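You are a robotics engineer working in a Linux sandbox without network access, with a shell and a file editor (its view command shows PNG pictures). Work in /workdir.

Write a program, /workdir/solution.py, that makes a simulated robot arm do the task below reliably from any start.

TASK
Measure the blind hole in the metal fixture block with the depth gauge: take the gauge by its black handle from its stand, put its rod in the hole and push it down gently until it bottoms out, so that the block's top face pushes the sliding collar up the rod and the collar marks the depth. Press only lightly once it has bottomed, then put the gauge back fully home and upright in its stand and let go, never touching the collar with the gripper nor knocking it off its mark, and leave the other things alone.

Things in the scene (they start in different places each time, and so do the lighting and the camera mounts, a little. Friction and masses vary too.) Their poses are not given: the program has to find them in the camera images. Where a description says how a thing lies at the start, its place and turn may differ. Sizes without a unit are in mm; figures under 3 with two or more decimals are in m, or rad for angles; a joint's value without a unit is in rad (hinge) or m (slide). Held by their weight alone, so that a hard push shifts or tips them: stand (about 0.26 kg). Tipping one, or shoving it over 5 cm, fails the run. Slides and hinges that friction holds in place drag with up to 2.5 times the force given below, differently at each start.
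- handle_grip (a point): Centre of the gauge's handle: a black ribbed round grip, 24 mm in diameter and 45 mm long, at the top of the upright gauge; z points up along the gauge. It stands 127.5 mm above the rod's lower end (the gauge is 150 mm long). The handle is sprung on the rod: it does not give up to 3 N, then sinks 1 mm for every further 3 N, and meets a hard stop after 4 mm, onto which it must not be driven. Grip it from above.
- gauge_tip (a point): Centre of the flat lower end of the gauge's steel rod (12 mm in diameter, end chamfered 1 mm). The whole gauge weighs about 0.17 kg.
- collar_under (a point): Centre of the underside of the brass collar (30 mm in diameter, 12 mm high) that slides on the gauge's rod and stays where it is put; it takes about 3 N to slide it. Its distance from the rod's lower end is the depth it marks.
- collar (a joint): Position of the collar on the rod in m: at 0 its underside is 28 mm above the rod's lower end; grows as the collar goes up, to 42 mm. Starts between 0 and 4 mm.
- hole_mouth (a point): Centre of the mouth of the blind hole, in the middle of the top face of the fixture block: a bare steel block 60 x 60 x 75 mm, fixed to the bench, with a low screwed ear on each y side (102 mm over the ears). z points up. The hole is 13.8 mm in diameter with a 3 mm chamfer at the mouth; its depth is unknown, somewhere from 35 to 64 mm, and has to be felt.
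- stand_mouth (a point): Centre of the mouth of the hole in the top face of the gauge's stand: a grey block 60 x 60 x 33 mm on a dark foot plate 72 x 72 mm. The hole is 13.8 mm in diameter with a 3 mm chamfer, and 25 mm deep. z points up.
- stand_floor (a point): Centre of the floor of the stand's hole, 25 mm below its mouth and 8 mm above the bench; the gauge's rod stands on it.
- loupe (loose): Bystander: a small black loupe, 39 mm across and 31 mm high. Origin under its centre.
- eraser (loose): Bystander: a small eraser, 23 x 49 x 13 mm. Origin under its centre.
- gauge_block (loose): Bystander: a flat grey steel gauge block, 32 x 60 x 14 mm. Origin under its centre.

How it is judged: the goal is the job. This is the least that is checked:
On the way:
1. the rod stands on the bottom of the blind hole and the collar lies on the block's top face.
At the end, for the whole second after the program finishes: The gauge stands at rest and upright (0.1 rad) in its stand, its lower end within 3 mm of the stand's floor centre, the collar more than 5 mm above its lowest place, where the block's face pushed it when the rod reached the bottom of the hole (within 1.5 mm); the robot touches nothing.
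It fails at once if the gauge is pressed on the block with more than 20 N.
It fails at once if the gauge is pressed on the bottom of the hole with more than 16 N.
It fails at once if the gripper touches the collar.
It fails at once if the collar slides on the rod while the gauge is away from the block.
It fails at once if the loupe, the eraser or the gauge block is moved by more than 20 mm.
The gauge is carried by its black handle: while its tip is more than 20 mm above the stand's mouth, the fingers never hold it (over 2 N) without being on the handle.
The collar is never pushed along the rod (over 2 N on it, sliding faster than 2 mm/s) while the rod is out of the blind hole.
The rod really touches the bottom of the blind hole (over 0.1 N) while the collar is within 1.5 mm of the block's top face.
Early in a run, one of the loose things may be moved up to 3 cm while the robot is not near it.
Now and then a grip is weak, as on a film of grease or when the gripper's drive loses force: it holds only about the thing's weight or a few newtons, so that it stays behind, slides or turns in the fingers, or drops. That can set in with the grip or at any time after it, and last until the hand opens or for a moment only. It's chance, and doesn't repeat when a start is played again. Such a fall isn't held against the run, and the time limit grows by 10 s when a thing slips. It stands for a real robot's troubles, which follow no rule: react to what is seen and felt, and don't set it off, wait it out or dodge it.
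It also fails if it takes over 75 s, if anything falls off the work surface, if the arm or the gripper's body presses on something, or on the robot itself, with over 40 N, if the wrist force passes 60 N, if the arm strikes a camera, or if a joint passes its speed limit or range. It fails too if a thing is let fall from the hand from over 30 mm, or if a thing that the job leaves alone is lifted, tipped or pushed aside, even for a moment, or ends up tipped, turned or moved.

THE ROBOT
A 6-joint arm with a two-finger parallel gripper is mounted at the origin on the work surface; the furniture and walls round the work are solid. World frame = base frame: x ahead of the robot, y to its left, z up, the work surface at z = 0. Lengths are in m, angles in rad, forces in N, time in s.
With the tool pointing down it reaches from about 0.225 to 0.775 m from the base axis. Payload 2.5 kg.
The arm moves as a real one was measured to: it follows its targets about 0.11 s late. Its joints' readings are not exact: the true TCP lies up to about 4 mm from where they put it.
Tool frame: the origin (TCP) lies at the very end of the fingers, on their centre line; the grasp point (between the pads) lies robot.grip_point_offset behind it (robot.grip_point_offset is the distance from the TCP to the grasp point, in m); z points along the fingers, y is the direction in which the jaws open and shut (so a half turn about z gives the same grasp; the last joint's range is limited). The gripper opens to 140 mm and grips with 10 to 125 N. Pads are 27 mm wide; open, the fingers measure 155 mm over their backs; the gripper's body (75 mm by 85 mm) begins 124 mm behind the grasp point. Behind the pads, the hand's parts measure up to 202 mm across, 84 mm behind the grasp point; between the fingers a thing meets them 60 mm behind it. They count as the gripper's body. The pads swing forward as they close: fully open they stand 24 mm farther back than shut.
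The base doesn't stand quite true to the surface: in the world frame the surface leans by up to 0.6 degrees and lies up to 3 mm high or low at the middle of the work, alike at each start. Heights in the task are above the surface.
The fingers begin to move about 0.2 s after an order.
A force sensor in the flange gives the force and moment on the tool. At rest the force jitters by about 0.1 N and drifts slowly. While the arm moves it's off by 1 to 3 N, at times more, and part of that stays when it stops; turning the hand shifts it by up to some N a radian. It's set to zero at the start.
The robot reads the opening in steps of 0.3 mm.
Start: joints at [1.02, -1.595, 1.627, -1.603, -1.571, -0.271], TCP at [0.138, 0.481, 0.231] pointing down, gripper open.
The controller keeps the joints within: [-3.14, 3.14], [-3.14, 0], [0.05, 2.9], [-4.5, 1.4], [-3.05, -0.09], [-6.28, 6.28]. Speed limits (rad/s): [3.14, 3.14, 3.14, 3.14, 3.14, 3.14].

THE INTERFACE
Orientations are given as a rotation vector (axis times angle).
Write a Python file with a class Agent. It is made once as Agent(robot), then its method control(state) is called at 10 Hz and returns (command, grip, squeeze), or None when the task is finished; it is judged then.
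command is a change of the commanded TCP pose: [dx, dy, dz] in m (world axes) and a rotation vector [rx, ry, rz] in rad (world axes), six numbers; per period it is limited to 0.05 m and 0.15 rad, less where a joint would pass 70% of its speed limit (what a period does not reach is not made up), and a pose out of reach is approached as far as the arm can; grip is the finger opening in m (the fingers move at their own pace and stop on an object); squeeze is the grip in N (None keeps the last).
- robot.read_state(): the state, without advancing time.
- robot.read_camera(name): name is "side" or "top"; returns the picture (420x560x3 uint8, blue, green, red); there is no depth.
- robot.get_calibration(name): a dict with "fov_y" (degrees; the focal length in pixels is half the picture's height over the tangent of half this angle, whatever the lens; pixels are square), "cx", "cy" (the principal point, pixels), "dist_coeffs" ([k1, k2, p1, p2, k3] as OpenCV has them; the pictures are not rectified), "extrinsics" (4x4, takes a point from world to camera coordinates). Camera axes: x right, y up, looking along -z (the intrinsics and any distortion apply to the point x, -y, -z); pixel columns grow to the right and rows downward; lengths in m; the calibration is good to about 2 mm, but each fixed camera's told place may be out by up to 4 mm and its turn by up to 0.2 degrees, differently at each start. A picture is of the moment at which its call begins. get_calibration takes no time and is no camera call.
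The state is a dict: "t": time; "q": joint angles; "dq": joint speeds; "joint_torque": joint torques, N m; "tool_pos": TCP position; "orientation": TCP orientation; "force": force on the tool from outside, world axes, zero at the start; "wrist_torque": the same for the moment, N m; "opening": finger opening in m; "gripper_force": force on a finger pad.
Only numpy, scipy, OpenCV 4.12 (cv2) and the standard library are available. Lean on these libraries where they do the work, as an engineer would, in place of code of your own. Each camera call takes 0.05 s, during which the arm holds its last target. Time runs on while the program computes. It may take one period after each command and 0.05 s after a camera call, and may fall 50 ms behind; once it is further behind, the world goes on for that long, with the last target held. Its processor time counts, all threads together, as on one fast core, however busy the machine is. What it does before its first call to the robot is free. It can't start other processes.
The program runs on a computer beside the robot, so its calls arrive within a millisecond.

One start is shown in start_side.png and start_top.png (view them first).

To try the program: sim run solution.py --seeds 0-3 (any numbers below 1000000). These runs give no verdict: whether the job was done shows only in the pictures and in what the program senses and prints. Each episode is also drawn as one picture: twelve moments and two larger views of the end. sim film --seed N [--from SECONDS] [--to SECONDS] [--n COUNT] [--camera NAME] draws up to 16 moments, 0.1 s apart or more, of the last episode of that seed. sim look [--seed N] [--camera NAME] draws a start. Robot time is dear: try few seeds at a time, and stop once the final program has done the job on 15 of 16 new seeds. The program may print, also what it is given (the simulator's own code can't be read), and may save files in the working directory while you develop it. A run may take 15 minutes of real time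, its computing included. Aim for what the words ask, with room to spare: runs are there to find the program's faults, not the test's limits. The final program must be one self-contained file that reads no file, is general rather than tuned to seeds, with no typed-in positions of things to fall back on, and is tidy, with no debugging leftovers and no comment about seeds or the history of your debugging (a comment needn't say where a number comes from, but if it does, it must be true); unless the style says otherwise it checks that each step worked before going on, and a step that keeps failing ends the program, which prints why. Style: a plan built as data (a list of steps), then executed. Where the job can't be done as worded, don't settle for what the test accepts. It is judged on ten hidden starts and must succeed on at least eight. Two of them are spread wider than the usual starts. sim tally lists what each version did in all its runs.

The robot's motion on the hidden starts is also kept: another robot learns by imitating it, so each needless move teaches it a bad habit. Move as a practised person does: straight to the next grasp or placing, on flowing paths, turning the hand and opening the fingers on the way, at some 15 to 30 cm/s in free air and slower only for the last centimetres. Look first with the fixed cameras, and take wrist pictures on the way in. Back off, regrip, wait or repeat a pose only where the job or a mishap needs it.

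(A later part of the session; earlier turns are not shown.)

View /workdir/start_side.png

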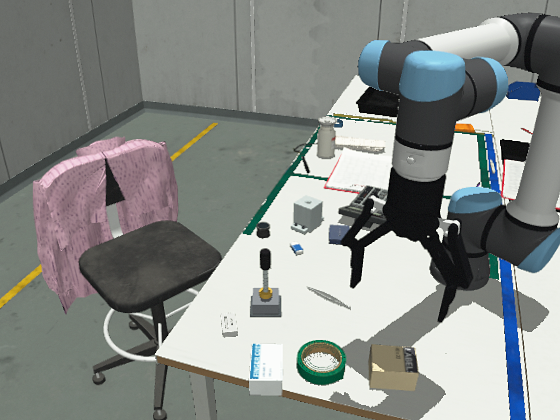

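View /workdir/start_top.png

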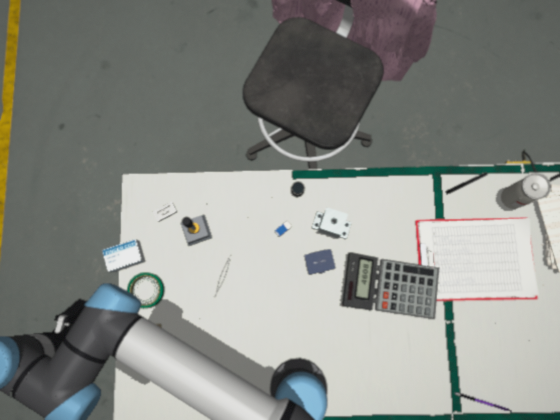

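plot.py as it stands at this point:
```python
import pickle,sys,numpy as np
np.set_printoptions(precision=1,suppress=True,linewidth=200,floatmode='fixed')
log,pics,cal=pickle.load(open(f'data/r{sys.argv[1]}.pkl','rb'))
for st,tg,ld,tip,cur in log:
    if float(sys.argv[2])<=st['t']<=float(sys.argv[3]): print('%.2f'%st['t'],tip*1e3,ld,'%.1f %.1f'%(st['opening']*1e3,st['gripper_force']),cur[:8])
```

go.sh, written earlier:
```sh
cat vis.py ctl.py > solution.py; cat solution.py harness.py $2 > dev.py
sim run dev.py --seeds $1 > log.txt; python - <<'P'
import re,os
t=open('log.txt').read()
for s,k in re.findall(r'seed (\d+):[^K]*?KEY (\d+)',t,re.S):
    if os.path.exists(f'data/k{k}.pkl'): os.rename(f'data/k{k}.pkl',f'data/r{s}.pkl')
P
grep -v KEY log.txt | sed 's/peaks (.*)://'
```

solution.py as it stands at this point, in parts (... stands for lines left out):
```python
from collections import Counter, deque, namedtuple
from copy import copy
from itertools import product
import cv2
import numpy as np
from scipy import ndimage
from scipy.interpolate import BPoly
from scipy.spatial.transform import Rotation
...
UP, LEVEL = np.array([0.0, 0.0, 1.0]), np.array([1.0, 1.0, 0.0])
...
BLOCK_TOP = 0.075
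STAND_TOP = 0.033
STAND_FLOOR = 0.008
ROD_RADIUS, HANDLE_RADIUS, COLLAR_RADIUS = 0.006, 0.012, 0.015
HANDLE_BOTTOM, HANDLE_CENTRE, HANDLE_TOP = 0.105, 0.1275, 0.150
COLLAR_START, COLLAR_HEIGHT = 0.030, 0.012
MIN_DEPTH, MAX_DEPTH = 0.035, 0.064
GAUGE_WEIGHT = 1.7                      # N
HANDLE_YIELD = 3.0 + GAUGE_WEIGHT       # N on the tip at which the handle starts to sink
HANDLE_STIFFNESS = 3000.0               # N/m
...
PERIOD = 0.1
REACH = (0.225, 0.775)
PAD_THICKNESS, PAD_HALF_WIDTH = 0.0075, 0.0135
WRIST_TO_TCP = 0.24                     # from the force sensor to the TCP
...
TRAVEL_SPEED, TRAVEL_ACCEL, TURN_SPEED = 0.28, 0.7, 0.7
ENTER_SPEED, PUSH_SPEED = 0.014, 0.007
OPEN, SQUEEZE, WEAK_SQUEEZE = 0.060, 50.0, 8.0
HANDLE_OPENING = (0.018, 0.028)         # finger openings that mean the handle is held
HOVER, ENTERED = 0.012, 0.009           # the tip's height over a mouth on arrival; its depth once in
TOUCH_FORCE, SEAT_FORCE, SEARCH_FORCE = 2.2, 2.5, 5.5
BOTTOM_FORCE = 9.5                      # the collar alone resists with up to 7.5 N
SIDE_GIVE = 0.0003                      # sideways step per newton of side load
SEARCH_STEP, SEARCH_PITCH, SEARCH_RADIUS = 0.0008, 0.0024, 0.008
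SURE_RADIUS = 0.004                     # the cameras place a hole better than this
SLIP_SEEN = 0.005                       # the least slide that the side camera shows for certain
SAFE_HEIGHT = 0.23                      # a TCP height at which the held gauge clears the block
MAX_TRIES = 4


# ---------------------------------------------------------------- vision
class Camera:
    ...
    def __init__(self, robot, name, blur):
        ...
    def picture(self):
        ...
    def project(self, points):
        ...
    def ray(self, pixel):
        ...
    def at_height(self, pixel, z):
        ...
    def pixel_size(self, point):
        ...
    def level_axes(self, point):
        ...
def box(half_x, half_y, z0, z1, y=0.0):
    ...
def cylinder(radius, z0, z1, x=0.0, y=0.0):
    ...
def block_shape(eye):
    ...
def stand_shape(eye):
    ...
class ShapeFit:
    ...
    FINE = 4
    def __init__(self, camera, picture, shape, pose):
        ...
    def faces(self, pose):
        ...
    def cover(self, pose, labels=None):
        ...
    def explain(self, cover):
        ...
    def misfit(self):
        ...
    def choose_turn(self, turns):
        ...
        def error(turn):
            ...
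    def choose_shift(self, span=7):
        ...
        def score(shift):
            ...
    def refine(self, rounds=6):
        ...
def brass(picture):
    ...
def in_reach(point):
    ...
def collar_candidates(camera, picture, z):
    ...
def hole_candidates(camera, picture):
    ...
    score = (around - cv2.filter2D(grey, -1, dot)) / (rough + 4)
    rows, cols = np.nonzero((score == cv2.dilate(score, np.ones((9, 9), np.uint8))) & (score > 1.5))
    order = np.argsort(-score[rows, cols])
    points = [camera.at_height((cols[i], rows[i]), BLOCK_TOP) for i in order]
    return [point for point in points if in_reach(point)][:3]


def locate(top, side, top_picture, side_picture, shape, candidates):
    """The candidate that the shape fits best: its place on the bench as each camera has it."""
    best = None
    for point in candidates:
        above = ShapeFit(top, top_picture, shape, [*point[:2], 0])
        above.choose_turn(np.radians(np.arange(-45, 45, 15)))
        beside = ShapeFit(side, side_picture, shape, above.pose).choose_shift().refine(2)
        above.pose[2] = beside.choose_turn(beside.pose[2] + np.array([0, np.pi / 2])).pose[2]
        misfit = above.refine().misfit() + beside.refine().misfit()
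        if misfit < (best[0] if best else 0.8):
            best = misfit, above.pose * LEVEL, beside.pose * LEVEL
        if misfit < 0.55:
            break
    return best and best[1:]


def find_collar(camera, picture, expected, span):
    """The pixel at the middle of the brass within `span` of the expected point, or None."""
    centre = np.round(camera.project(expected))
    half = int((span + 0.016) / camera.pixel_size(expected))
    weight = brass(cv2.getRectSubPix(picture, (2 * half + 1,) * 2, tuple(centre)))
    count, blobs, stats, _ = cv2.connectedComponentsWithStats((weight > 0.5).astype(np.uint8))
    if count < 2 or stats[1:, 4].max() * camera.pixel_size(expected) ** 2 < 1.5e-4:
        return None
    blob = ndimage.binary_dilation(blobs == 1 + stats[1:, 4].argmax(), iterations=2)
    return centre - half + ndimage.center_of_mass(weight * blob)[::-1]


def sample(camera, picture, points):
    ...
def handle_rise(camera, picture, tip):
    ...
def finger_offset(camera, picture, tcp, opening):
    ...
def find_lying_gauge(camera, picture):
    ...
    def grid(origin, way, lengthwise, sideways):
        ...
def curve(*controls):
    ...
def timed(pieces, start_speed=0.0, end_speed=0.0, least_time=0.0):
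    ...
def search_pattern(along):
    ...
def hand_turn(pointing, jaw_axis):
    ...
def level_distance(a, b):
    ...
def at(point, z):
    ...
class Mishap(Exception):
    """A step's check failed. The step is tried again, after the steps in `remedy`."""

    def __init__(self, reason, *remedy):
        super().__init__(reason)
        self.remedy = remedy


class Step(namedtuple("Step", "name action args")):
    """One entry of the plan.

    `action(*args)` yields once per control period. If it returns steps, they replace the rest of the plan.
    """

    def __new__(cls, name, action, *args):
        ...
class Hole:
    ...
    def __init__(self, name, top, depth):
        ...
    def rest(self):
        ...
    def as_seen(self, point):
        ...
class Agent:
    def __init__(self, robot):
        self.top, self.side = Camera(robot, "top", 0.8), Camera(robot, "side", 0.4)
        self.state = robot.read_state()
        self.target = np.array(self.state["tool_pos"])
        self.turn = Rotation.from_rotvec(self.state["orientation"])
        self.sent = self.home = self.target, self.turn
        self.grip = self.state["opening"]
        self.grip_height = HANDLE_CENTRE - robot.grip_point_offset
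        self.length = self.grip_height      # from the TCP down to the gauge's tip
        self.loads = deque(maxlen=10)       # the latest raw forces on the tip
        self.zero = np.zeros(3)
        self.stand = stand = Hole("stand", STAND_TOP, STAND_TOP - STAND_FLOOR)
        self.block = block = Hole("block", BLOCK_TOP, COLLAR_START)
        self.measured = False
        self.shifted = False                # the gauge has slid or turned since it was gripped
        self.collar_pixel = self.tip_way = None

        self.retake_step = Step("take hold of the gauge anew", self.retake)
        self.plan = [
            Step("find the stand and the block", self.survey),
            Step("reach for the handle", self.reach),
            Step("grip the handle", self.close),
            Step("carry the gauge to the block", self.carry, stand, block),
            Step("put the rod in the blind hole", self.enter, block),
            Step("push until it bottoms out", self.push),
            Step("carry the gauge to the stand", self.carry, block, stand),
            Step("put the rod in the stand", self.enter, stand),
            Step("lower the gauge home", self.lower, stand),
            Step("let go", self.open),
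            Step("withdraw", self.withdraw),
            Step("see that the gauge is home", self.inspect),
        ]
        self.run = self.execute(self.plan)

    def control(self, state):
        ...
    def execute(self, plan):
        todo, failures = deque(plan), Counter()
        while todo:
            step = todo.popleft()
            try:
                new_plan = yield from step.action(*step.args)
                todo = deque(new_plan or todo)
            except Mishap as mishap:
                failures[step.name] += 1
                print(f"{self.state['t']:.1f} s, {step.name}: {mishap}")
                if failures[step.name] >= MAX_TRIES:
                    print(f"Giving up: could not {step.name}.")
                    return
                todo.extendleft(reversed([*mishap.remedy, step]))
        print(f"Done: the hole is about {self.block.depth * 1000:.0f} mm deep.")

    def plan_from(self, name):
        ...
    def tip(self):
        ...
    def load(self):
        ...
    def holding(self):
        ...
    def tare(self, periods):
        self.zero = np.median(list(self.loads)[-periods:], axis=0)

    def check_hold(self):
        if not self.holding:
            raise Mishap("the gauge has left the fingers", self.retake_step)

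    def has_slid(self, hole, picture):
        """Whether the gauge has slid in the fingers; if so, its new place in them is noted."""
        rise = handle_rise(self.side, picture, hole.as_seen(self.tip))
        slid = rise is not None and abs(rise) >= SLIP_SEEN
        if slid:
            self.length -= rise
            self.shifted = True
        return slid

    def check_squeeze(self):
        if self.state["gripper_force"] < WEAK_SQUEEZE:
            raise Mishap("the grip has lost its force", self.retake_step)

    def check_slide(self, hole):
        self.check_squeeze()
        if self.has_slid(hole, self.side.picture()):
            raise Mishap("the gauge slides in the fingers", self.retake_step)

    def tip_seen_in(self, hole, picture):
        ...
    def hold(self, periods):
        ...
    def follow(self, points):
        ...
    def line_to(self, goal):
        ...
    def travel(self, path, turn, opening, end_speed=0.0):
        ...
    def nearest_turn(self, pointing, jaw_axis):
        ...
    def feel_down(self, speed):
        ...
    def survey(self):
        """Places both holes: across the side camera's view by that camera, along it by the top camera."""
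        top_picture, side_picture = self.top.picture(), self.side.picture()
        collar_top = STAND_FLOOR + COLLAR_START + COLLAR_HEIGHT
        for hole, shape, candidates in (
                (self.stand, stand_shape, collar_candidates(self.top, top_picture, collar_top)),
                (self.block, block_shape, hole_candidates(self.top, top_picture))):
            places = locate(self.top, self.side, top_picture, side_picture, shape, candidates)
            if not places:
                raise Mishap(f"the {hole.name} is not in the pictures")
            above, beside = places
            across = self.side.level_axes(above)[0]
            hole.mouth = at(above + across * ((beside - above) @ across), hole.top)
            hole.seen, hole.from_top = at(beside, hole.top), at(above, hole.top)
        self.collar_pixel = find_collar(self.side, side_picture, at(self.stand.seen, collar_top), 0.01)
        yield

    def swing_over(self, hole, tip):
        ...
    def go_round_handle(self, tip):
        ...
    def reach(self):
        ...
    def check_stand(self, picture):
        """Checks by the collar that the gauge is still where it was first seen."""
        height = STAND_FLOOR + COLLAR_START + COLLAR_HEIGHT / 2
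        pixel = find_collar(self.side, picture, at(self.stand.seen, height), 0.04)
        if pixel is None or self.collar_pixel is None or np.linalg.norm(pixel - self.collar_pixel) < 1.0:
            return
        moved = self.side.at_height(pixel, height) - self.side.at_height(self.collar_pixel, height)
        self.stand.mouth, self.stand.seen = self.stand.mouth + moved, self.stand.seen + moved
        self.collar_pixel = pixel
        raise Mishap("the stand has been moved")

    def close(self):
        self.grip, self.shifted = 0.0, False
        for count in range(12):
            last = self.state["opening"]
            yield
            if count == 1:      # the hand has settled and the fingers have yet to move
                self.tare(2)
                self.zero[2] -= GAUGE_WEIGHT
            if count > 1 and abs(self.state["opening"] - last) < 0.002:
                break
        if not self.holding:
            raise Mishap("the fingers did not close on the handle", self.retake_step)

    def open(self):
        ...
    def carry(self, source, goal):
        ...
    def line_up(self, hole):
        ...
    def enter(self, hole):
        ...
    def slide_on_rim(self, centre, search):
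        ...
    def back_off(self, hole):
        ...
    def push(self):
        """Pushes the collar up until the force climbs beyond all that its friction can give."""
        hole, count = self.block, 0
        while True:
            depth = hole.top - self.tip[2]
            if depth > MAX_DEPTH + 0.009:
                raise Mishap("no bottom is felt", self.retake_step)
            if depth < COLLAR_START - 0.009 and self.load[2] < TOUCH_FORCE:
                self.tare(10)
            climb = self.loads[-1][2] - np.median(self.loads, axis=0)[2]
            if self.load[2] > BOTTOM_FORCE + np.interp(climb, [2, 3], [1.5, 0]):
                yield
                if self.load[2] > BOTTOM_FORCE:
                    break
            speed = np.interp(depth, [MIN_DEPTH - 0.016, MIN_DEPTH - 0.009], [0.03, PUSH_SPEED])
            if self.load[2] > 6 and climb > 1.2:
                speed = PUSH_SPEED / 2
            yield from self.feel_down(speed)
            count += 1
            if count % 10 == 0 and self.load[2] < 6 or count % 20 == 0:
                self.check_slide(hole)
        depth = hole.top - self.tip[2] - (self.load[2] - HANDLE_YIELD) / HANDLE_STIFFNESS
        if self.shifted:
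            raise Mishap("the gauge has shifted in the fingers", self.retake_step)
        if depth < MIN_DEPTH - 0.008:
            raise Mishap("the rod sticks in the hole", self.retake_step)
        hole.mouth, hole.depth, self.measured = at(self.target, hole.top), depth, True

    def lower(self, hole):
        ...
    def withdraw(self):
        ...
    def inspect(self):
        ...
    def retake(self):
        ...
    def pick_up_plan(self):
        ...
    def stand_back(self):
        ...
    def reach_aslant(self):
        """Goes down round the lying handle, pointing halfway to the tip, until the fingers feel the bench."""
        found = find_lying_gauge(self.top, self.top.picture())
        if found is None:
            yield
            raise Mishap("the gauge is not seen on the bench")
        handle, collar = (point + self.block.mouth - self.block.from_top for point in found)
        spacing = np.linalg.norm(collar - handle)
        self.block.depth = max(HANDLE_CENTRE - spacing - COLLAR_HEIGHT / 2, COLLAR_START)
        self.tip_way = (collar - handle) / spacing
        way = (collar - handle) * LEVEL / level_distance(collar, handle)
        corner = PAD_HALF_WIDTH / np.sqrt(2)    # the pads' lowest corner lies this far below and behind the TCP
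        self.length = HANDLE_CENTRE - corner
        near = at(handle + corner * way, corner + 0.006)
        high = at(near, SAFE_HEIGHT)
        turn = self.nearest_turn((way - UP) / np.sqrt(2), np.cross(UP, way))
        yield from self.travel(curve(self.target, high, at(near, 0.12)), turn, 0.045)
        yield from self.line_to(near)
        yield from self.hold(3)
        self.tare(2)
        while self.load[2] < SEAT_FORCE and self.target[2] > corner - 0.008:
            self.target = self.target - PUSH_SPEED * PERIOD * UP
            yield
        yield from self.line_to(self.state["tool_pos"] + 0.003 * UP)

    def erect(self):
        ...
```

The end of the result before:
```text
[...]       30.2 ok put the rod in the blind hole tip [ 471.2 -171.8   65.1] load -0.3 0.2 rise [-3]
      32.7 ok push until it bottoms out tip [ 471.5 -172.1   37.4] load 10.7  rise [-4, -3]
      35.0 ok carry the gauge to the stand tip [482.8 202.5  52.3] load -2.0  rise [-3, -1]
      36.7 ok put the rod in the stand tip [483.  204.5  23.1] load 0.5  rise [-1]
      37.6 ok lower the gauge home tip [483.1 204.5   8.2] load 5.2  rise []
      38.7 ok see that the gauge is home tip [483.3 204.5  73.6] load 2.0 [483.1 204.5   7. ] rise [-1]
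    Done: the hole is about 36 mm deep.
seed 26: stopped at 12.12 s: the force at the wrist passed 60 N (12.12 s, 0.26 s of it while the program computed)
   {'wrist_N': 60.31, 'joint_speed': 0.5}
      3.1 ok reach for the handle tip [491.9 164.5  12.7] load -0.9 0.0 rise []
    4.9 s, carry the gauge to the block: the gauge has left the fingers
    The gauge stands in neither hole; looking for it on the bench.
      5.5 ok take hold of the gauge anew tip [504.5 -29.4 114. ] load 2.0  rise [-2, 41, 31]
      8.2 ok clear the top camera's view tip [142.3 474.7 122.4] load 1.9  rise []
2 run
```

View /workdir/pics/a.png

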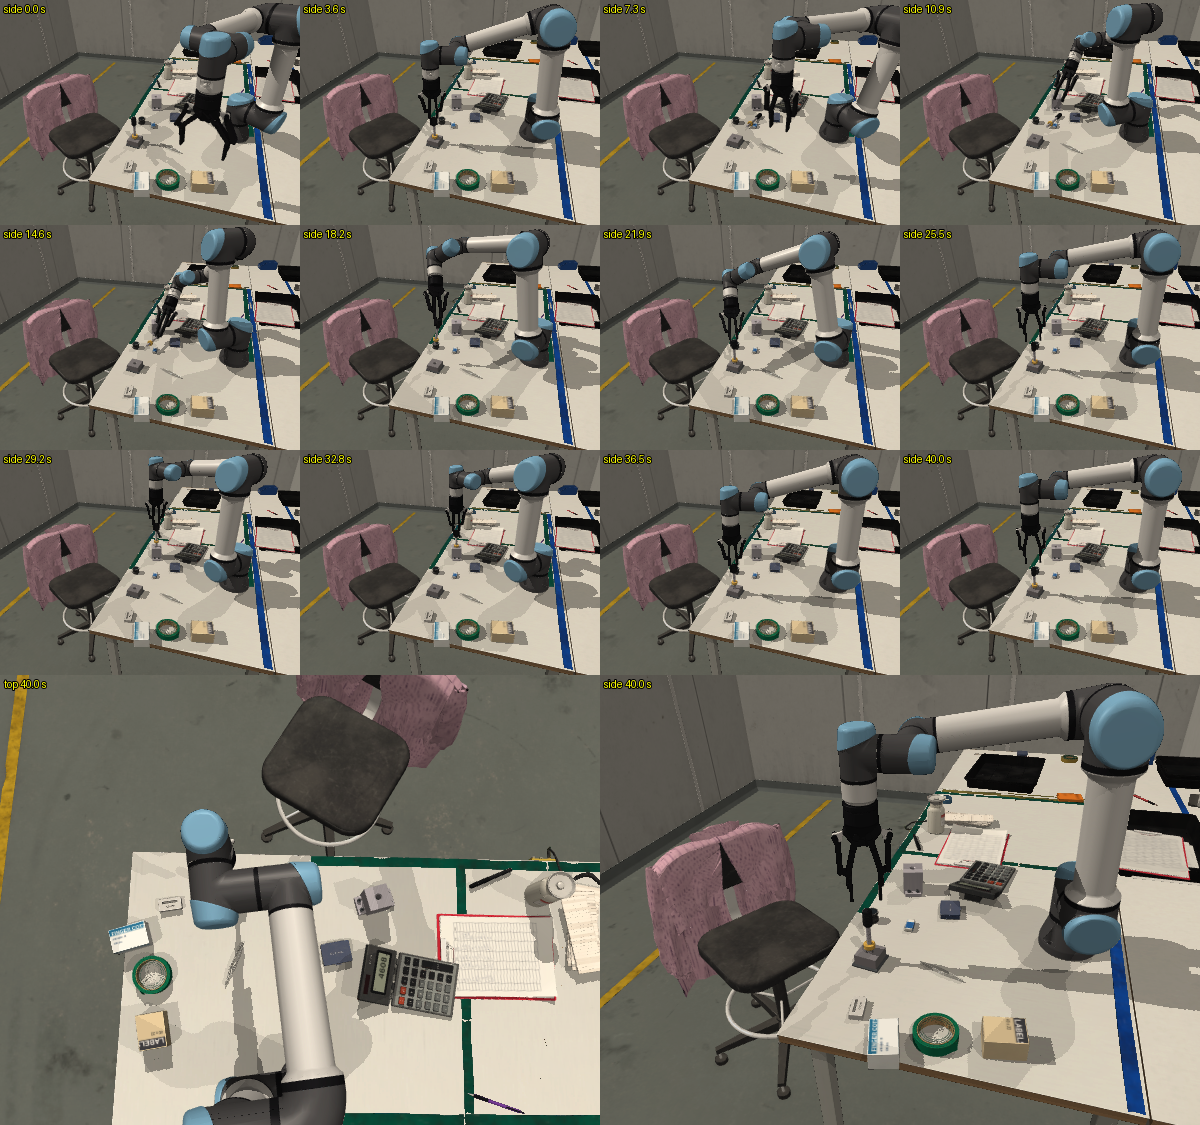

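```bash
cd /workdir; cp $(ls -t pics/film_*_26.png | head -1) pics/a.png
```

View /workdir/pics/a.png

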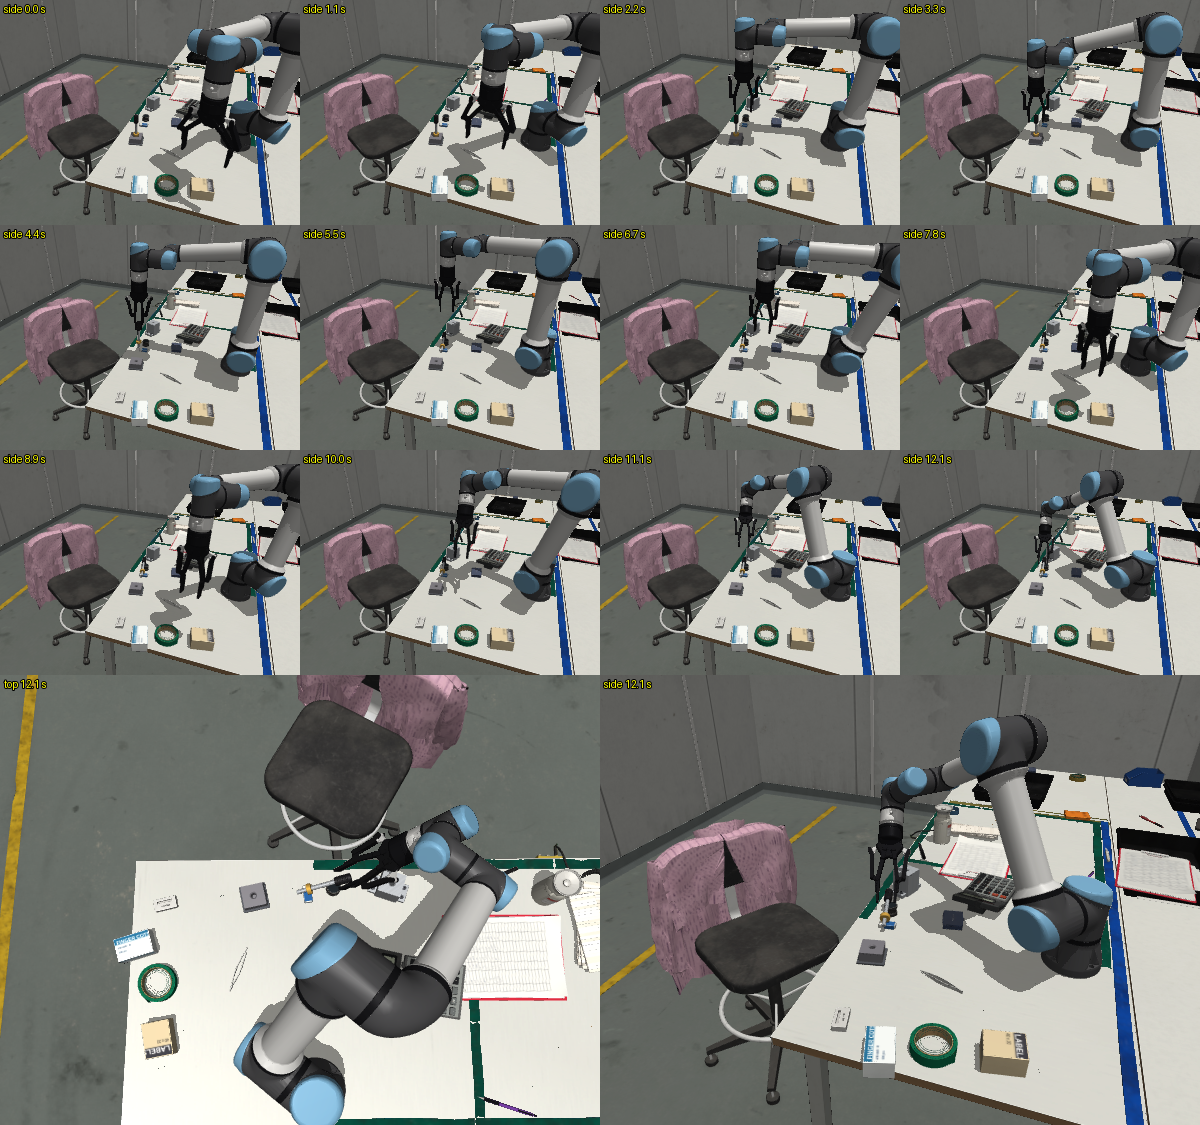

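```bash
cd /workdir; python - <<'E'
s=open('ctl.py').read()
def rep(a,b):
    global s
    assert s.count(a)==1,a
    s=s.replace(a,b)
i=s.index('        near = at(handle + corner'); j=s.index('    def erect')
s=s[:i]+'''        near = at(handle + corner * way, BLOCK_TOP - 0.005)
        turn = self.nearest_turn((way - UP) / np.sqrt(2), np.cross(UP, way))
        yield from self.travel(curve(self.target, at(near, SAFE_HEIGHT), at(near, 0.15), near), turn, 0.045)
        yield from self.hold(3)
        self.tare(2)
        while self.load[2] < SEAT_FORCE + 1 and self.target[2] > corner - 0.008:
            speed = ENTER_SPEED if self.target[2] > corner + 0.008 else PUSH_SPEED
            self.target = self.target - speed * PERIOD * UP
            yield
        height = self.state["tool_pos"][2]
        yield from self.line_to(at(self.target, height + 0.003))
        if height > corner + 0.009:
            raise DeadEnd("something is in the way of the fingers")

'''+s[j:]
rep('''class Step(''','''class DeadEnd(Mishap):
    """A mishap that another try would not mend."""


class Step(''')
rep("if failures[step.name] >= MAX_TRIES:","if isinstance(mishap, DeadEnd) or failures[step.name] >= MAX_TRIES:")
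open('ctl.py','w').write(s)
E
cat > x_tilt.py <<'E'

_B=Agent
class Agent(_B):
    n=0
    def nearest_turn(s,p,j):
        t=super().nearest_turn(p,j)
        if s.n==0: s.up=t; s.n=1; return t*Rotation.from_rotvec([0,.07,0])
        return t
    def inject(s,r):
        if s.n==1 and s.cur.startswith('carry') and s.tip[2]>.06: s.turn=s.up; s.n=2
        return r
E
cat > x_servo.py <<'E'

_B=Agent
class Agent(_B):
    n=-1; over=False; op=.0238
    def inject(s,r):
        if s.n>=0 or s.cur.startswith('push'): s.n+=1
        if s.n>=10 and not s.over:
            if r[1]>0.04: s.over=True
            else:
                if s.n>14 and s.n%3==0: s.op+=np.clip((s.real-1.0)*3e-5,-3e-5,1e-4)
                return r[0],s.op,10.
        return r
    def control(s,st):
        s.real=st['gripper_force']
        if s.n>=10 and not s.over: st=dict(st,gripper_force=49.)
        return super().control(st)
E
bash go.sh 27 x_tilt.py; python plot.py 27 7 20 | awk 'NR%5==0' | cut -c1-70;  bash go.sh 28 x_servo.py
```

```text
seed 27: ran (29.95 s, 0.25 s of it while the program computed)
   {'wrist_N': 12.54, 'joint_speed': 0.37}
      4.5 ok reach for the handle tip [ 508.3 -284.9   12.6] load -0.2 5.0 rise []
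      7.1 ok carry the gauge to the block tip [494.4  53.8  92.8] load 0.3  rise [0, 0]
      14.4 ok put the rod in the blind hole tip [490.3  64.8  65.5] load 0.0 -1.5 rise [0]
    20.8 s, push until it bottoms out: the gauge has shifted in the fingers
      22.1 ok take hold of the gauge anew tip [493.1  57.2  16.2] load 4.6  rise [1, 1, 1, 1, 1, -29]
      22.8 ok push until it bottoms out tip [493.3  57.2  14.2] load 10.6  rise []
      25.1 ok carry the gauge to the stand tip [ 508.3 -283.1   52.3] load 1.2  rise [-1, -2]
      26.7 ok put the rod in the stand tip [ 508.5 -284.9   23.1] load -0.2  rise [-2]
      27.5 ok lower the gauge home tip [ 508.6 -285.     9. ] load 4.6  rise []
      28.6 ok see that the gauge is home tip [ 508.7 -285.1   73.7] load 1.5 [ 508.6 -285.     8. ] rise [0]
    Done: the hole is about 59 mm deep.
1 run
7.45 [493.1  57.3  82.8] [-0.0 -0.0 -0.2] 21.7 48.7 put the 
7.95 [492.8  57.2  76.3] [-0.0 -0.0  0.1] 21.7 48.7 put the 
8.45 [492.8  57.9  73.3] [-0.7 -0.9  5.6] 21.7 49.2 put the 
8.95 [492.2  60.1  73.3] [-0.1 -0.2  4.3] 21.7 49.3 put the 
9.45 [493.4  56.7  73.1] [-0.5  1.6  6.9] 21.7 49.3 put the 
9.95 [494.6  52.9  73.4] [-0.4  1.2  6.1] 21.7 49.3 put the 
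10.45 [495.9  49.0  73.5] [-0.5  1.4  5.1] 21.7 49.3 put the 
10.95 [497.2  45.2  73.4] [-0.5  1.5  5.6] 21.7 49.3 put the 
11.45 [496.8  46.4  73.5] [ 0.7 -1.5  5.4] 21.7 49.3 put the 
11.95 [495.6  50.2  73.5] [ 0.4 -1.4  5.0] 21.7 49.2 put the 
12.45 [494.3  54.0  73.5] [ 0.4 -1.4  5.6] 21.7 49.3 put the 
12.95 [493.0  57.8  73.4] [ 0.5 -1.4  5.7] 21.7 49.3 put the 
13.45 [491.7  61.6  73.2] [ 0.3 -1.2  5.4] 21.7 49.2 put the 
13.95 [490.2  65.3  72.2] [ 0.0  0.1 -0.6] 21.7 48.7 put the 
14.45 [490.3  64.8  65.5] [0.0 0.0 0.2] 21.7 48.7 push unt
14.95 [490.3  64.8  52.2] [ 0.2 -0.3 -0.4] 21.7 48.7 push unt
15.45 [490.5  64.5  45.4] [ 0.2 -0.4 -0.2] 21.7 48.7 push unt
16.00 [490.8  64.3  42.2] [-0.9 -0.6  5.5] 21.7 49.2 push unt
16.50 [490.8  64.2  38.8] [-0.7 -1.0  5.4] 21.7 49.2 push unt
17.05 [490.9  64.2  35.3] [-0.3 -1.3  6.6] 21.7 49.3 push unt
17.55 [491.0  64.1  32.6] [-0.1 -1.8  7.8] 21.7 49.4 push unt
18.05 [491.0  63.8  29.5] [ 0.0 -2.1  7.3] 21.7 49.4 push unt
18.55 [491.1  63.4  26.1] [ 0.1 -2.3  9.2] 21.7 49.5 push unt
19.10 [491.2  63.0  22.7] [ 0.2 -2.4 10.4] 21.7 49.6 push unt
19.60 [491.3  62.6  19.6] [ 0.3 -2.5 10.0] 21.7 49.7 push unt
seed 28: ran (21.99 s, 0.29 s of it while the program computed)
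   {'wrist_N': 8.52, 'joint_speed': 0.35}
      3.0 ok reach for the handle tip [528.4 327.8  12.6] load 0.3 -1.0 rise []
      6.0 ok carry the gauge to the block tip [ 473.  -133.9   92.5] load -0.8  rise [0, -3]
      7.7 ok put the rod in the blind hole tip [ 471.3 -138.9   65.1] load 0.1 -1.1 rise [-3]
    11.8 s, push until it bottoms out: the gauge slides in the fingers
      13.3 ok take hold of the gauge anew tip [ 471.4 -139.1   35.2] load 4.8  rise [-3, -2, 3, 10, 1, -10]
      13.9 ok push until it bottoms out tip [ 471.6 -139.2   33.2] load 11.3  rise []
      16.6 ok carry the gauge to the stand tip [528.  325.6  51.9] load 0.9  rise [-1, 1]
      18.2 ok put the rod in the stand tip [528.4 327.9  23. ] load 0.4  rise [2]
      19.5 ok lower the gauge home tip [528.6 327.9   5.7] load 4.7  rise []
      20.6 ok see that the gauge is home tip [528.7 327.9  73.7] load 1.2 [528.6 327.9   8. ] rise [0]
    Done: the hole is about 40 mm deep.
1 run
```

```bash
cd /workdir; python - <<'E'
import re
s=open('ctl.py').read()
def rep(a,b):
    global s
    assert s.count(a)==1,a
    s=s.replace(a,b)
def between(a,b,new):
    global s
    i=s.index(a); j=s.index(b,i) if b else len(s)
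    s=s[:i]+new+s[j:]
s=re.sub(r' *self\.dbg = .*\n','',s)
between('def locate','def find_collar','''def locate(top, side, top_picture, side_picture, shape, candidates):
    """The place on the bench of the first candidate that the shape fits, as each camera has it.

    A place is None if that camera does not show the shape clearly.
    """
    fallback = None
    for point in candidates:
        above = ShapeFit(top, top_picture, shape, [*point[:2], 0])
        above.choose_turn(np.radians(np.arange(-45, 45, 15)))
        beside = ShapeFit(side, side_picture, shape, above.pose).choose_shift().refine(2)
        above.pose[2] = beside.choose_turn(beside.pose[2] + np.array([0, np.pi / 2])).pose[2]
        top_misfit, side_misfit = above.refine().misfit(), beside.refine().misfit()
        if side_misfit < 0.4 and top_misfit + side_misfit < 0.7 and level_distance(above.pose, beside.pose) < 0.035:
            return above.pose * LEVEL, beside.pose * LEVEL
        if top_misfit < 0.34 and fallback is None:
            fallback = above.pose * LEVEL
    return fallback, None


''')
between('        for hole, shape, candidates in (','        self.collar_pixel = find','''        places = {}
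        for hole, shape, candidates in (
                (self.stand, stand_shape, collar_candidates(self.top, top_picture, collar_top)),
                (self.block, block_shape, hole_candidates(self.top, top_picture))):
            places[hole] = locate(self.top, self.side, top_picture, side_picture, shape, candidates)
            if places[hole][0] is None:
                raise Mishap(f"the {hole.name} is not in the top picture")
        gaps = [beside - above for above, beside in places.values() if beside is not None]
        if not gaps:
            raise Mishap("neither thing is in the side picture")
        for hole, (above, beside) in places.items():
            beside = above + gaps[0] if beside is None else beside
            across = self.side.level_axes(above)[0]
            hole.mouth = at(above + across * ((beside - above) @ across), hole.top)
            hole.seen, hole.from_top = at(beside, hole.top), at(above, hole.top)
''')
between('    def has_slid','    def check_squeeze','''    def note_slide(self, hole, picture):
        """Notes the gauge's new place in the fingers if the picture shows that it has slid."""
        rise = handle_rise(self.side, picture, hole.as_seen(self.tip))
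        if rise is not None and abs(rise) >= SLIP_SEEN:
            self.length -= rise
            self.shifted |= abs(self.length - self.gripped_length) >= SLIP_LIMIT

''')
rep('''        if self.has_slid(hole, self.side.picture()):
''','''        self.note_slide(hole, self.side.picture())
        if self.shifted:
''')
s=s.replace("has_slid","note_slide")
rep("self.grip, self.shifted = 0.0, False","self.grip, self.shifted, self.gripped_length = 0.0, False, self.length")
rep("        self.loads = deque","        self.gripped_length = self.length   # the same when the fingers last closed\n        self.loads = deque")
rep('''        if self.shifted:
            raise Mishap("the gauge has shifted in the fingers", self.retake_step)
''','')
rep('''            if depth < COLLAR_START - 0.009 and''','''            if self.shifted and self.load[2] > TOUCH_FORCE:
                raise Mishap("the gauge has shifted in the fingers", self.retake_step)
            if depth < COLLAR_START - 0.009 and''')
rep("self.collar_pixel) < 1.0","self.collar_pixel) < 1.5")
rep("        self.collar_pixel = self.tip_way = None\n","        self.collar_pixel = None            # where the side camera first saw the collar\n        self.tip_way = None                 # the way a fallen gauge points\n")
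rep("            if count % 10 == 0 and self.load[2] < 6 or count % 20 == 0:","            if count % 12 == 0 and climb < 1.2:")
open('ctl.py','w').write(s)
s=open('vis.py').read()
s='''"""Measures a blind hole with a depth gauge and puts the gauge back in its stand.

The fixed cameras place the stand and the block by fitting their shapes. The side
camera then watches the fingers and the gauge in them. The hole's mouth, its bottom
and the stand's floor are felt with the wrist's force sensor. The job is a list of
steps (Agent.plan); each checks its result and raises a Mishap if that is wrong.
"""
'''+s
between("SLIP_SEEN","\n","SLIP_SEEN, SLIP_LIMIT = 0.005, 0.008    # a slide that the side camera shows; one that needs a new grip")
rep("# the cameras place a hole better than this","# a hole found farther off means that the gauge may sit askew")
open('vis.py','w').write(s)
E
cat vis.py ctl.py > solution.py; python -m pyflakes solution.py 2>&1 | head; awk 'length>120' solution.py; OMP_NUM_THREADS=1 python - <<'E'
from solution import *
import pickle,glob
for f in sorted(glob.glob('data/r*.pkl')):
    log,pics,cal=pickle.load(open(f,'rb'))
    class R:
        def get_calibration(s,n): return cal[n]
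    side=Camera(R(),'side',.4); top=Camera(R(),'top',.8)
    pt,ps=[p[2].astype(np.float32) for p in pics[:2]]
    a=locate(top,side,pt,ps,stand_shape,collar_candidates(top,pt,.05)); b=locate(top,side,pt,ps,block_shape,hole_candidates(top,pt))
    c=at(a[1],.044); d=find_collar(side,pics[2][2].astype(np.float32),c,.04)-find_collar(side,ps,at(a[1],.05),.01)
    print(f[5:-4],all(x is not None for x in a+b),np.linalg.norm(d).round(2),end=' | ')
E
sed -n '/^# -* the job$/,$p' solution.py
```

```text
r0 True 0.1 | r1 True 0.01 | r10 True 0.86 | r11 True 0.01 | r12 True 0.01 | r13 True 0.09 | r14 True 0.01 | r15 True 0.02 | r16 True 0.09 | r17 True 0.15 | r18 True 0.17 | r19 True 0.02 | r2 True 0.01 | r20 True 0.01 | r21 True 0.02 | r22 True 0.23 | r23 True 0.01 | r24 True 0.04 | r25 True 0.01 | r27 True 0.03 | r28 True 0.02 | r3 True 0.15 | r4 True 0.25 | r5 True 0.07 | r6 True 0.05 | r7 True 0.26 | r8 True 0.11 | r9 True 0.01 | # ---------------------------------------------------------------- the job
class Mishap(Exception):
    """A step's check failed. The step is tried again, after the steps in `remedy`."""

    def __init__(self, reason, *remedy):
        super().__init__(reason)
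        self.remedy = remedy


class DeadEnd(Mishap):
    """A mishap that another try would not mend."""


class Step(namedtuple("Step", "name action args")):
    """One entry of the plan.

    `action(*args)` yields once per control period. If it returns steps, they replace the rest of the plan.
    """

    def __new__(cls, name, action, *args):
        return super().__new__(cls, name, action, args)


class Hole:
    """The stand's hole or the block's."""

    def __init__(self, name, top, depth):
        self.name, self.top = name, top
        self.depth = depth      # how deep the gauge goes in before it rests
        self.mouth = None       # in the arm's coordinates
        self.seen = None        # the mouth as the side camera has it
        self.from_top = None    # the mouth as the top camera has it

    @property
    def rest(self):
        return self.mouth - self.depth * UP

    def as_seen(self, point):
        """A point near this hole, taken from the arm's coordinates to the side camera's."""
        return point + self.seen - self.mouth


class Agent:
    def __init__(self, robot):
        self.top, self.side = Camera(robot, "top", 0.8), Camera(robot, "side", 0.4)
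        self.state = robot.read_state()
        self.target = np.array(self.state["tool_pos"])
        self.turn = Rotation.from_rotvec(self.state["orientation"])
        self.sent = self.home = self.target, self.turn
        self.grip = self.state["opening"]
        self.grip_height = HANDLE_CENTRE - robot.grip_point_offset
        self.length = self.grip_height      # from the TCP down to the gauge's tip
        self.gripped_length = self.length   # the same when the fingers last closed
        self.loads = deque(maxlen=10)       # the latest raw forces on the tip
        self.zero = np.zeros(3)
        self.stand = stand = Hole("stand", STAND_TOP, STAND_TOP - STAND_FLOOR)
        self.block = block = Hole("block", BLOCK_TOP, COLLAR_START)
        self.measured = False
        self.shifted = False                # the gauge has slid or turned since it was gripped
        self.collar_pixel = None            # where the side camera first saw the collar
        self.tip_way = None                 # the way a fallen gauge points

        self.retake_step = Step("take hold of the gauge anew", self.retake)
        self.plan = [
            Step("find the stand and the block", self.survey),
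            Step("reach for the handle", self.reach),
            Step("grip the handle", self.close),
            Step("carry the gauge to the block", self.carry, stand, block),
            Step("put the rod in the blind hole", self.enter, block),
            Step("push until it bottoms out", self.push),
            Step("carry the gauge to the stand", self.carry, block, stand),
            Step("put the rod in the stand", self.enter, stand),
            Step("lower the gauge home", self.lower, stand),
            Step("let go", self.open),
            Step("withdraw", self.withdraw),
            Step("see that the gauge is home", self.inspect),
        ]
        self.run = self.execute(self.plan)

    def control(self, state):
        self.state = state
        lever = self.turn.apply([0, 0, WRIST_TO_TCP]) - self.length * UP
        upward = state["force"][2] * UP
        self.loads.append(upward + np.cross(state["wrist_torque"] - np.cross(lever, upward), UP) / lever[2])
        try:
            next(self.run)
        except StopIteration:
            return None
        position, turn = self.sent
        self.sent = self.target, self.turn
        return np.r_[self.target - position, (self.turn * turn.inv()).as_rotvec()], self.grip, SQUEEZE

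    def execute(self, plan):
        todo, failures = deque(plan), Counter()
        while todo:
            step = todo.popleft()
            try:
                new_plan = yield from step.action(*step.args)
                todo = deque(new_plan or todo)
            except Mishap as mishap:
                failures[step.name] += 1
                print(f"{self.state['t']:.1f} s, {step.name}: {mishap}")
                if isinstance(mishap, DeadEnd) or failures[step.name] >= MAX_TRIES:
                    print(f"Giving up: could not {step.name}.")
                    return
                todo.extendleft(reversed([*mishap.remedy, step]))
        print(f"Done: the hole is about {self.block.depth * 1000:.0f} mm deep.")

    def plan_from(self, name):
        return self.plan[[step.name for step in self.plan].index(name):]

    # ---- senses
    @property
    def tip(self):
        return self.state["tool_pos"] - self.length * UP

    @property
    def load(self):
        """The force on the rod's tip; its level part is taken from the wrist's moment, which is quieter."""
        return self.loads[-1] - self.zero

    @property
    def holding(self):
        return HANDLE_OPENING[0] < self.state["opening"] < HANDLE_OPENING[1]

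    def tare(self, periods):
        self.zero = np.median(list(self.loads)[-periods:], axis=0)

    def check_hold(self):
        if not self.holding:
            raise Mishap("the gauge has left the fingers", self.retake_step)

    def note_slide(self, hole, picture):
        """Notes the gauge's new place in the fingers if the picture shows that it has slid."""
        rise = handle_rise(self.side, picture, hole.as_seen(self.tip))
        if rise is not None and abs(rise) >= SLIP_SEEN:
            self.length -= rise
            self.shifted |= abs(self.length - self.gripped_length) >= SLIP_LIMIT

    def check_squeeze(self):
        if self.state["gripper_force"] < WEAK_SQUEEZE:
            raise Mishap("the grip has lost its force", self.retake_step)

    def check_slide(self, hole):
        self.check_squeeze()
        self.note_slide(hole, self.side.picture())
        if self.shifted:
            raise Mishap("the gauge slides in the fingers", self.retake_step)

    def tip_seen_in(self, hole, picture):
        """Where the tip is if the gauge is seen standing in this hole, or None."""
        collar = hole.seen + (self.block.depth - hole.depth + COLLAR_HEIGHT / 2) * UP
        rise = handle_rise(self.side, picture, hole.as_seen(hole.rest))
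        if rise is None or find_collar(self.side, picture, collar, 0.01) is None:
            return None
        return hole.rest + rise * UP if hole.depth - rise > 0.015 else None

    # ---- moves
    def hold(self, periods):
        for _ in range(periods):
            yield

    def follow(self, points):
        for self.target in points:
            yield

    def line_to(self, goal):
        yield from self.follow(timed([curve(self.target, goal)]))

    def travel(self, path, turn, opening, end_speed=0.0):
        """Follows a path, turning the hand and setting the fingers on the way."""
        first_turn, first_opening = self.turn, self.grip
        swing = (turn * first_turn.inv()).as_rotvec()
        points = timed([path], end_speed=end_speed, least_time=np.linalg.norm(swing) / TURN_SPEED)
        for share, self.target in zip(np.linspace(0, 1.15, len(points) + 1)[1:].clip(0, 1), points):
            ease = share ** 2 * (3 - 2 * share)
            self.turn = Rotation.from_rotvec(swing * ease) * first_turn
            self.grip = first_opening + ease * (opening - first_opening)
            yield

    def nearest_turn(self, pointing, jaw_axis):
        """Of the two turns of the hand that give this grasp, the nearer."""
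        turns = [hand_turn(pointing, sign * jaw_axis) for sign in (1, -1)]
        return min(turns, key=lambda turn: (turn * self.turn.inv()).magnitude())

    def feel_down(self, speed):
        """One period of descent, giving way to a sideways force that is more than friction."""
        self.check_hold()
        sideways = self.load * LEVEL
        size = np.linalg.norm(sideways)
        give = np.clip(SIDE_GIVE * (size - 0.25 - 0.2 * max(self.load[2], 0)), 0, 0.0005)
        self.target = self.target + sideways * give / max(size, 1e-9) - speed * PERIOD * UP
        yield

    # ---- steps
    def survey(self):
        """Places both holes: across the side camera's view by that camera, along it by the top camera."""
        top_picture, side_picture = self.top.picture(), self.side.picture()
        collar_top = STAND_FLOOR + COLLAR_START + COLLAR_HEIGHT
        places = {}
        for hole, shape, candidates in (
                (self.stand, stand_shape, collar_candidates(self.top, top_picture, collar_top)),
                (self.block, block_shape, hole_candidates(self.top, top_picture))):
            places[hole] = locate(self.top, self.side, top_picture, side_picture, shape, candidates)
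            if places[hole][0] is None:
                raise Mishap(f"the {hole.name} is not in the top picture")
        gaps = [beside - above for above, beside in places.values() if beside is not None]
        if not gaps:
            raise Mishap("neither thing is in the side picture")
        for hole, (above, beside) in places.items():
            beside = above + gaps[0] if beside is None else beside
            across = self.side.level_axes(above)[0]
            hole.mouth = at(above + across * ((beside - above) @ across), hole.top)
            hole.seen, hole.from_top = at(beside, hole.top), at(above, hole.top)
        self.collar_pixel = find_collar(self.side, side_picture, at(self.stand.seen, collar_top), 0.01)
        yield

    def swing_over(self, hole, tip):
        """Brings the opened hand over a standing gauge, its fingers edge-on to the side camera."""
        upright = self.nearest_turn(-UP, self.side.level_axes(hole.mouth)[0])
        over = tip + (HANDLE_TOP + 0.012) * UP
        high = max(self.target[2], over[2] + min(0.06, level_distance(over, self.target)))
        path = curve(self.target, at((self.target + over) / 2, high), at(over, high), over)
        yield from self.travel(path, upright, OPEN, end_speed=0.06)

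    def go_round_handle(self, tip):
        self.length = self.grip_height
        goal = tip + self.length * UP
        yield from self.follow(timed([curve(self.target, self.target - 0.01 * UP, goal + 0.02 * UP, goal)], 0.06))

    def reach(self):
        """Swings over the gauge, centres the fingers on it by the side camera, and goes down round the handle."""
        stand = self.stand
        yield from self.swing_over(stand, stand.rest)
        picture = self.side.picture()
        self.check_stand(picture)
        offset = finger_offset(self.side, picture, self.state["tool_pos"], self.state["opening"])
        if offset is not None:
            across = self.side.level_axes(stand.mouth)[0]
            correction = across * ((stand.seen - stand.mouth) @ across - offset)
            for hole in (stand, self.block):
                hole.mouth = hole.mouth + correction
        yield from self.go_round_handle(stand.rest)

    def check_stand(self, picture):
        """Checks by the collar that the gauge is still where it was first seen."""
        height = STAND_FLOOR + COLLAR_START + COLLAR_HEIGHT / 2
        pixel = find_collar(self.side, picture, at(self.stand.seen, height), 0.04)
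        if pixel is None or self.collar_pixel is None or np.linalg.norm(pixel - self.collar_pixel) < 1.5:
            return
        moved = self.side.at_height(pixel, height) - self.side.at_height(self.collar_pixel, height)
        self.stand.mouth, self.stand.seen = self.stand.mouth + moved, self.stand.seen + moved
        self.collar_pixel = pixel
        raise Mishap("the stand has been moved")

    def close(self):
        self.grip, self.shifted, self.gripped_length = 0.0, False, self.length
        for count in range(12):
            last = self.state["opening"]
            yield
            if count == 1:      # the hand has settled and the fingers have yet to move
                self.tare(2)
                self.zero[2] -= GAUGE_WEIGHT
            if count > 1 and abs(self.state["opening"] - last) < 0.002:
                break
        if not self.holding:
            raise Mishap("the fingers did not close on the handle", self.retake_step)

    def open(self):
        self.grip = OPEN
        for _ in range(10):
            yield
            if self.state["opening"] > HANDLE_OPENING[1] + 0.008:
                return
        raise Mishap("the fingers do not open")

    def carry(self, source, goal):
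        """Straight up out of one hole, then in one arc to just above the other."""
        self.check_squeeze()
        clear = at(self.target, source.top + 0.006 + self.length)
        hover = goal.mouth + (HOVER + self.length) * UP
        high = BLOCK_TOP + 0.055 + self.length
        arc = curve(clear, at(clear, high), at(hover, high), hover)
        start, length, raised = self.state["tool_pos"], self.length, 0.0
        lifted = arriving = False
        for point in timed([curve(self.target, clear), arc], end_speed=0.03):
            raised += np.clip(self.length - length - raised, 0, 0.012)
            self.target = point + raised * UP
            yield
            self.check_hold()
            if not lifted and self.state["tool_pos"][2] > start[2] + 0.008:
                lifted = True
                self.check_slide(source)
            elif not arriving and level_distance(self.tip, goal.mouth) < 0.1:
                arriving = True
                self.note_slide(goal, self.side.picture())

    def line_up(self, hole):
        """Corrects for where the side camera sees the gauge in the hand, and ends just above the mouth."""
        picture = self.side.picture()
        self.note_slide(hole, picture)
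        if hole is not self.stand:
            collar = hole.as_seen(self.tip) + (self.block.depth + COLLAR_HEIGHT / 2) * UP
            pixel = find_collar(self.side, picture, collar, 0.012)
            if pixel is not None:
                across = self.side.level_axes(collar)[0]
                error = (self.side.at_height(pixel, collar[2]) - collar) @ across
                hole.mouth = hole.mouth - across * np.clip(error, -0.005, 0.005)
        start, aim = self.target, hole.mouth + (0.007 + self.length) * UP
        yield from self.follow(start + np.outer([0.5, 0.85, 1.0], aim - start))

    def enter(self, hole):
        """Lowers the rod into the mouth; if it lands on the rim, slides it about until it drops in."""
        yield from self.line_up(hole)
        self.tare(2)
        free, search, centre = 2, iter(search_pattern(self.side.level_axes(hole.mouth)[1])), None
        while self.tip[2] > hole.top - ENTERED:
            if self.load[2] < TOUCH_FORCE:
                if centre is None:
                    free += 1
                    self.tare(min(free, 6))
                yield from self.feel_down(ENTER_SPEED)
                continue
            if centre is None:
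                centre = self.target
            if not (yield from self.slide_on_rim(centre, search)):
                raise Mishap("the rod does not find the hole", Step("lift the rod clear", self.back_off, hole))
        if level_distance(self.target, hole.mouth) < SURE_RADIUS:
            hole.mouth = at(self.target, hole.top)
        else:
            self.shifted = True

    def slide_on_rim(self, centre, search):
        """Follows the spiral under a light press. Returns whether the rod dropped."""
        rim = self.state["tool_pos"][2]
        height = rim - 0.0007
        self.target = at(self.target, height)
        yield
        while self.load[2] > TOUCH_FORCE:
            self.check_hold()
            offset = next(search, None)
            if offset is None:
                return False
            height = max(height + 0.00006 * (self.load[2] - SEARCH_FORCE), rim - 0.002)
            self.target = at(centre + offset, height)
            yield
        self.target = at(self.state["tool_pos"], height)
        return True

    def back_off(self, hole):
        yield from self.line_to(at(self.target, hole.top + HOVER + self.length))

    def push(self):
        """Pushes the collar up until the force climbs beyond all that its friction can give."""
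        hole, count = self.block, 0
        while True:
            depth = hole.top - self.tip[2]
            if depth > MAX_DEPTH + 0.009:
                raise Mishap("no bottom is felt", self.retake_step)
            if self.shifted and self.load[2] > TOUCH_FORCE:
                raise Mishap("the gauge has shifted in the fingers", self.retake_step)
            if depth < COLLAR_START - 0.009 and self.load[2] < TOUCH_FORCE:
                self.tare(10)
            climb = self.loads[-1][2] - np.median(self.loads, axis=0)[2]
            if self.load[2] > BOTTOM_FORCE + np.interp(climb, [2, 3], [1.5, 0]):
                yield
                if self.load[2] > BOTTOM_FORCE:
                    break
            speed = np.interp(depth, [MIN_DEPTH - 0.016, MIN_DEPTH - 0.009], [0.03, PUSH_SPEED])
            if self.load[2] > 6 and climb > 1.2:
                speed = PUSH_SPEED / 2
            yield from self.feel_down(speed)
            count += 1
            if count % 12 == 0 and climb < 1.2:
                self.check_slide(hole)
        depth = hole.top - self.tip[2] - (self.load[2] - HANDLE_YIELD) / HANDLE_STIFFNESS
        if depth < MIN_DEPTH - 0.008:
            raise Mishap("the rod sticks in the hole", self.retake_step)
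        hole.mouth, hole.depth, self.measured = at(self.target, hole.top), depth, True

    def lower(self, hole):
        """Lowers the gauge until the hole it is in carries it."""
        while self.load[2] < SEAT_FORCE:
            gap = self.tip[2] - hole.rest[2]
            if gap < -0.008:
                raise Mishap("the gauge does not come to rest", self.retake_step)
            yield from self.feel_down(np.interp(gap, [0.004, 0.012], [0.007, 0.03]))
        if self.tip[2] - hole.rest[2] > 0.007:
            raise Mishap("the rod sticks in the hole", self.retake_step)

    def withdraw(self):
        yield from self.line_to(at(self.target, STAND_FLOOR + HANDLE_TOP + 0.025))

    def inspect(self):
        yield
        tip = self.tip_seen_in(self.stand, self.side.picture())
        if tip is None or abs(tip[2] - STAND_FLOOR) > 0.007:
            raise Mishap("the gauge is not seen home in its stand with its collar raised")

    def retake(self):
        """Sets down a gauge that slips, grips it afresh, and returns the steps that are left."""
        yield from self.hold(2)
        holes = sorted((self.stand, self.block), key=lambda hole: level_distance(hole.mouth, self.tip))
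        if self.holding:
            self.note_slide(holes[0], self.side.picture())
            while self.holding and self.tip[2] > holes[0].rest[2] + 0.001 and self.load[2] < SEAT_FORCE + 1:
                yield from self.feel_down(0.015)
        yield from self.open()
        picture = self.side.picture()
        for hole in holes:
            tip = self.tip_seen_in(hole, picture)
            if tip is not None:
                break
        else:
            print("The gauge stands in neither hole; looking for it on the bench.")
            return self.pick_up_plan()
        if hole is self.stand and abs(tip[2] - STAND_FLOOR) < SLIP_SEEN:
            tip = hole.rest
        if level_distance(tip, self.target) > 0.016 or self.target[2] > tip[2] + HANDLE_TOP:
            yield from self.swing_over(hole, tip)
            yield from self.go_round_handle(tip)
        else:
            self.length = self.grip_height
            yield from self.line_to(tip + self.length * UP)
        yield from self.close()
        if hole is self.block:
            return self.plan_from("push until it bottoms out")
        return self.plan_from("lower the gauge home" if self.measured else "carry the gauge to the block")

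    # ---- a gauge that has fallen on the bench
    def pick_up_plan(self):
        """Stands the gauge up with the hand aslant. The fall may have moved the collar, so it measures again."""
        self.measured = False
        stand = copy(self.stand)    # the arm errs differently with the hand aslant
        return [
            Step("clear the top camera's view", self.stand_back),
            Step("reach for the lying gauge", self.reach_aslant),
            Step("grip the lying gauge", self.close),
            Step("turn the gauge upright", self.erect),
            Step("put the rod in the stand", self.enter, stand),
            Step("lower the gauge home", self.lower, stand),
            Step("let go", self.open),
            Step("withdraw", self.withdraw),
            self.retake_step,
        ]

    def stand_back(self):
        place, turn = self.home
        yield from self.travel(curve(self.target, at(self.target, SAFE_HEIGHT), place), turn, OPEN)

    def reach_aslant(self):
        """Goes down round the lying handle, pointing halfway to the tip, until the fingers feel the bench."""
        found = find_lying_gauge(self.top, self.top.picture())
        if found is None:
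            yield
            raise Mishap("the gauge is not seen on the bench")
        handle, collar = (point + self.block.mouth - self.block.from_top for point in found)
        spacing = np.linalg.norm(collar - handle)
        self.block.depth = max(HANDLE_CENTRE - spacing - COLLAR_HEIGHT / 2, COLLAR_START)
        self.tip_way = (collar - handle) / spacing
        way = (collar - handle) * LEVEL / level_distance(collar, handle)
        corner = PAD_HALF_WIDTH / np.sqrt(2)    # the pads' lowest corner lies this far below and behind the TCP
        self.length = HANDLE_CENTRE - corner
        near = at(handle + corner * way, BLOCK_TOP - 0.005)
        turn = self.nearest_turn((way - UP) / np.sqrt(2), np.cross(UP, way))
        yield from self.travel(curve(self.target, at(near, SAFE_HEIGHT), at(near, 0.15), near), turn, 0.045)
        yield from self.hold(3)
        self.tare(2)
        while self.load[2] < SEAT_FORCE + 1 and self.target[2] > corner - 0.008:
            speed = ENTER_SPEED if self.target[2] > corner + 0.008 else PUSH_SPEED
            self.target = self.target - speed * PERIOD * UP
            yield
        height = self.state["tool_pos"][2]
        yield from self.line_to(at(self.target, height + 0.003))
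        if height > corner + 0.009:
            raise DeadEnd("something is in the way of the fingers")

    def erect(self):
        """Lifts the gauge and turns it upright over the stand, the hand leaning away from the side camera."""
        yield from self.line_to(at(self.target, SAFE_HEIGHT))
        self.check_hold()
        along = self.side.level_axes(self.stand.mouth)[1]
        swing = Rotation.align_vectors([-UP, along], [self.tip_way, UP], weights=[np.inf, 1])[0]
        hover = self.stand.mouth + (2 * HOVER + self.length) * UP
        yield from self.travel(curve(self.target, at(hover, SAFE_HEIGHT), at(hover, SAFE_HEIGHT - 0.02)),
                               swing * self.turn, 0.0)
        yield from self.line_to(hover)
        yield from self.hold(2)
        self.check_hold()
```

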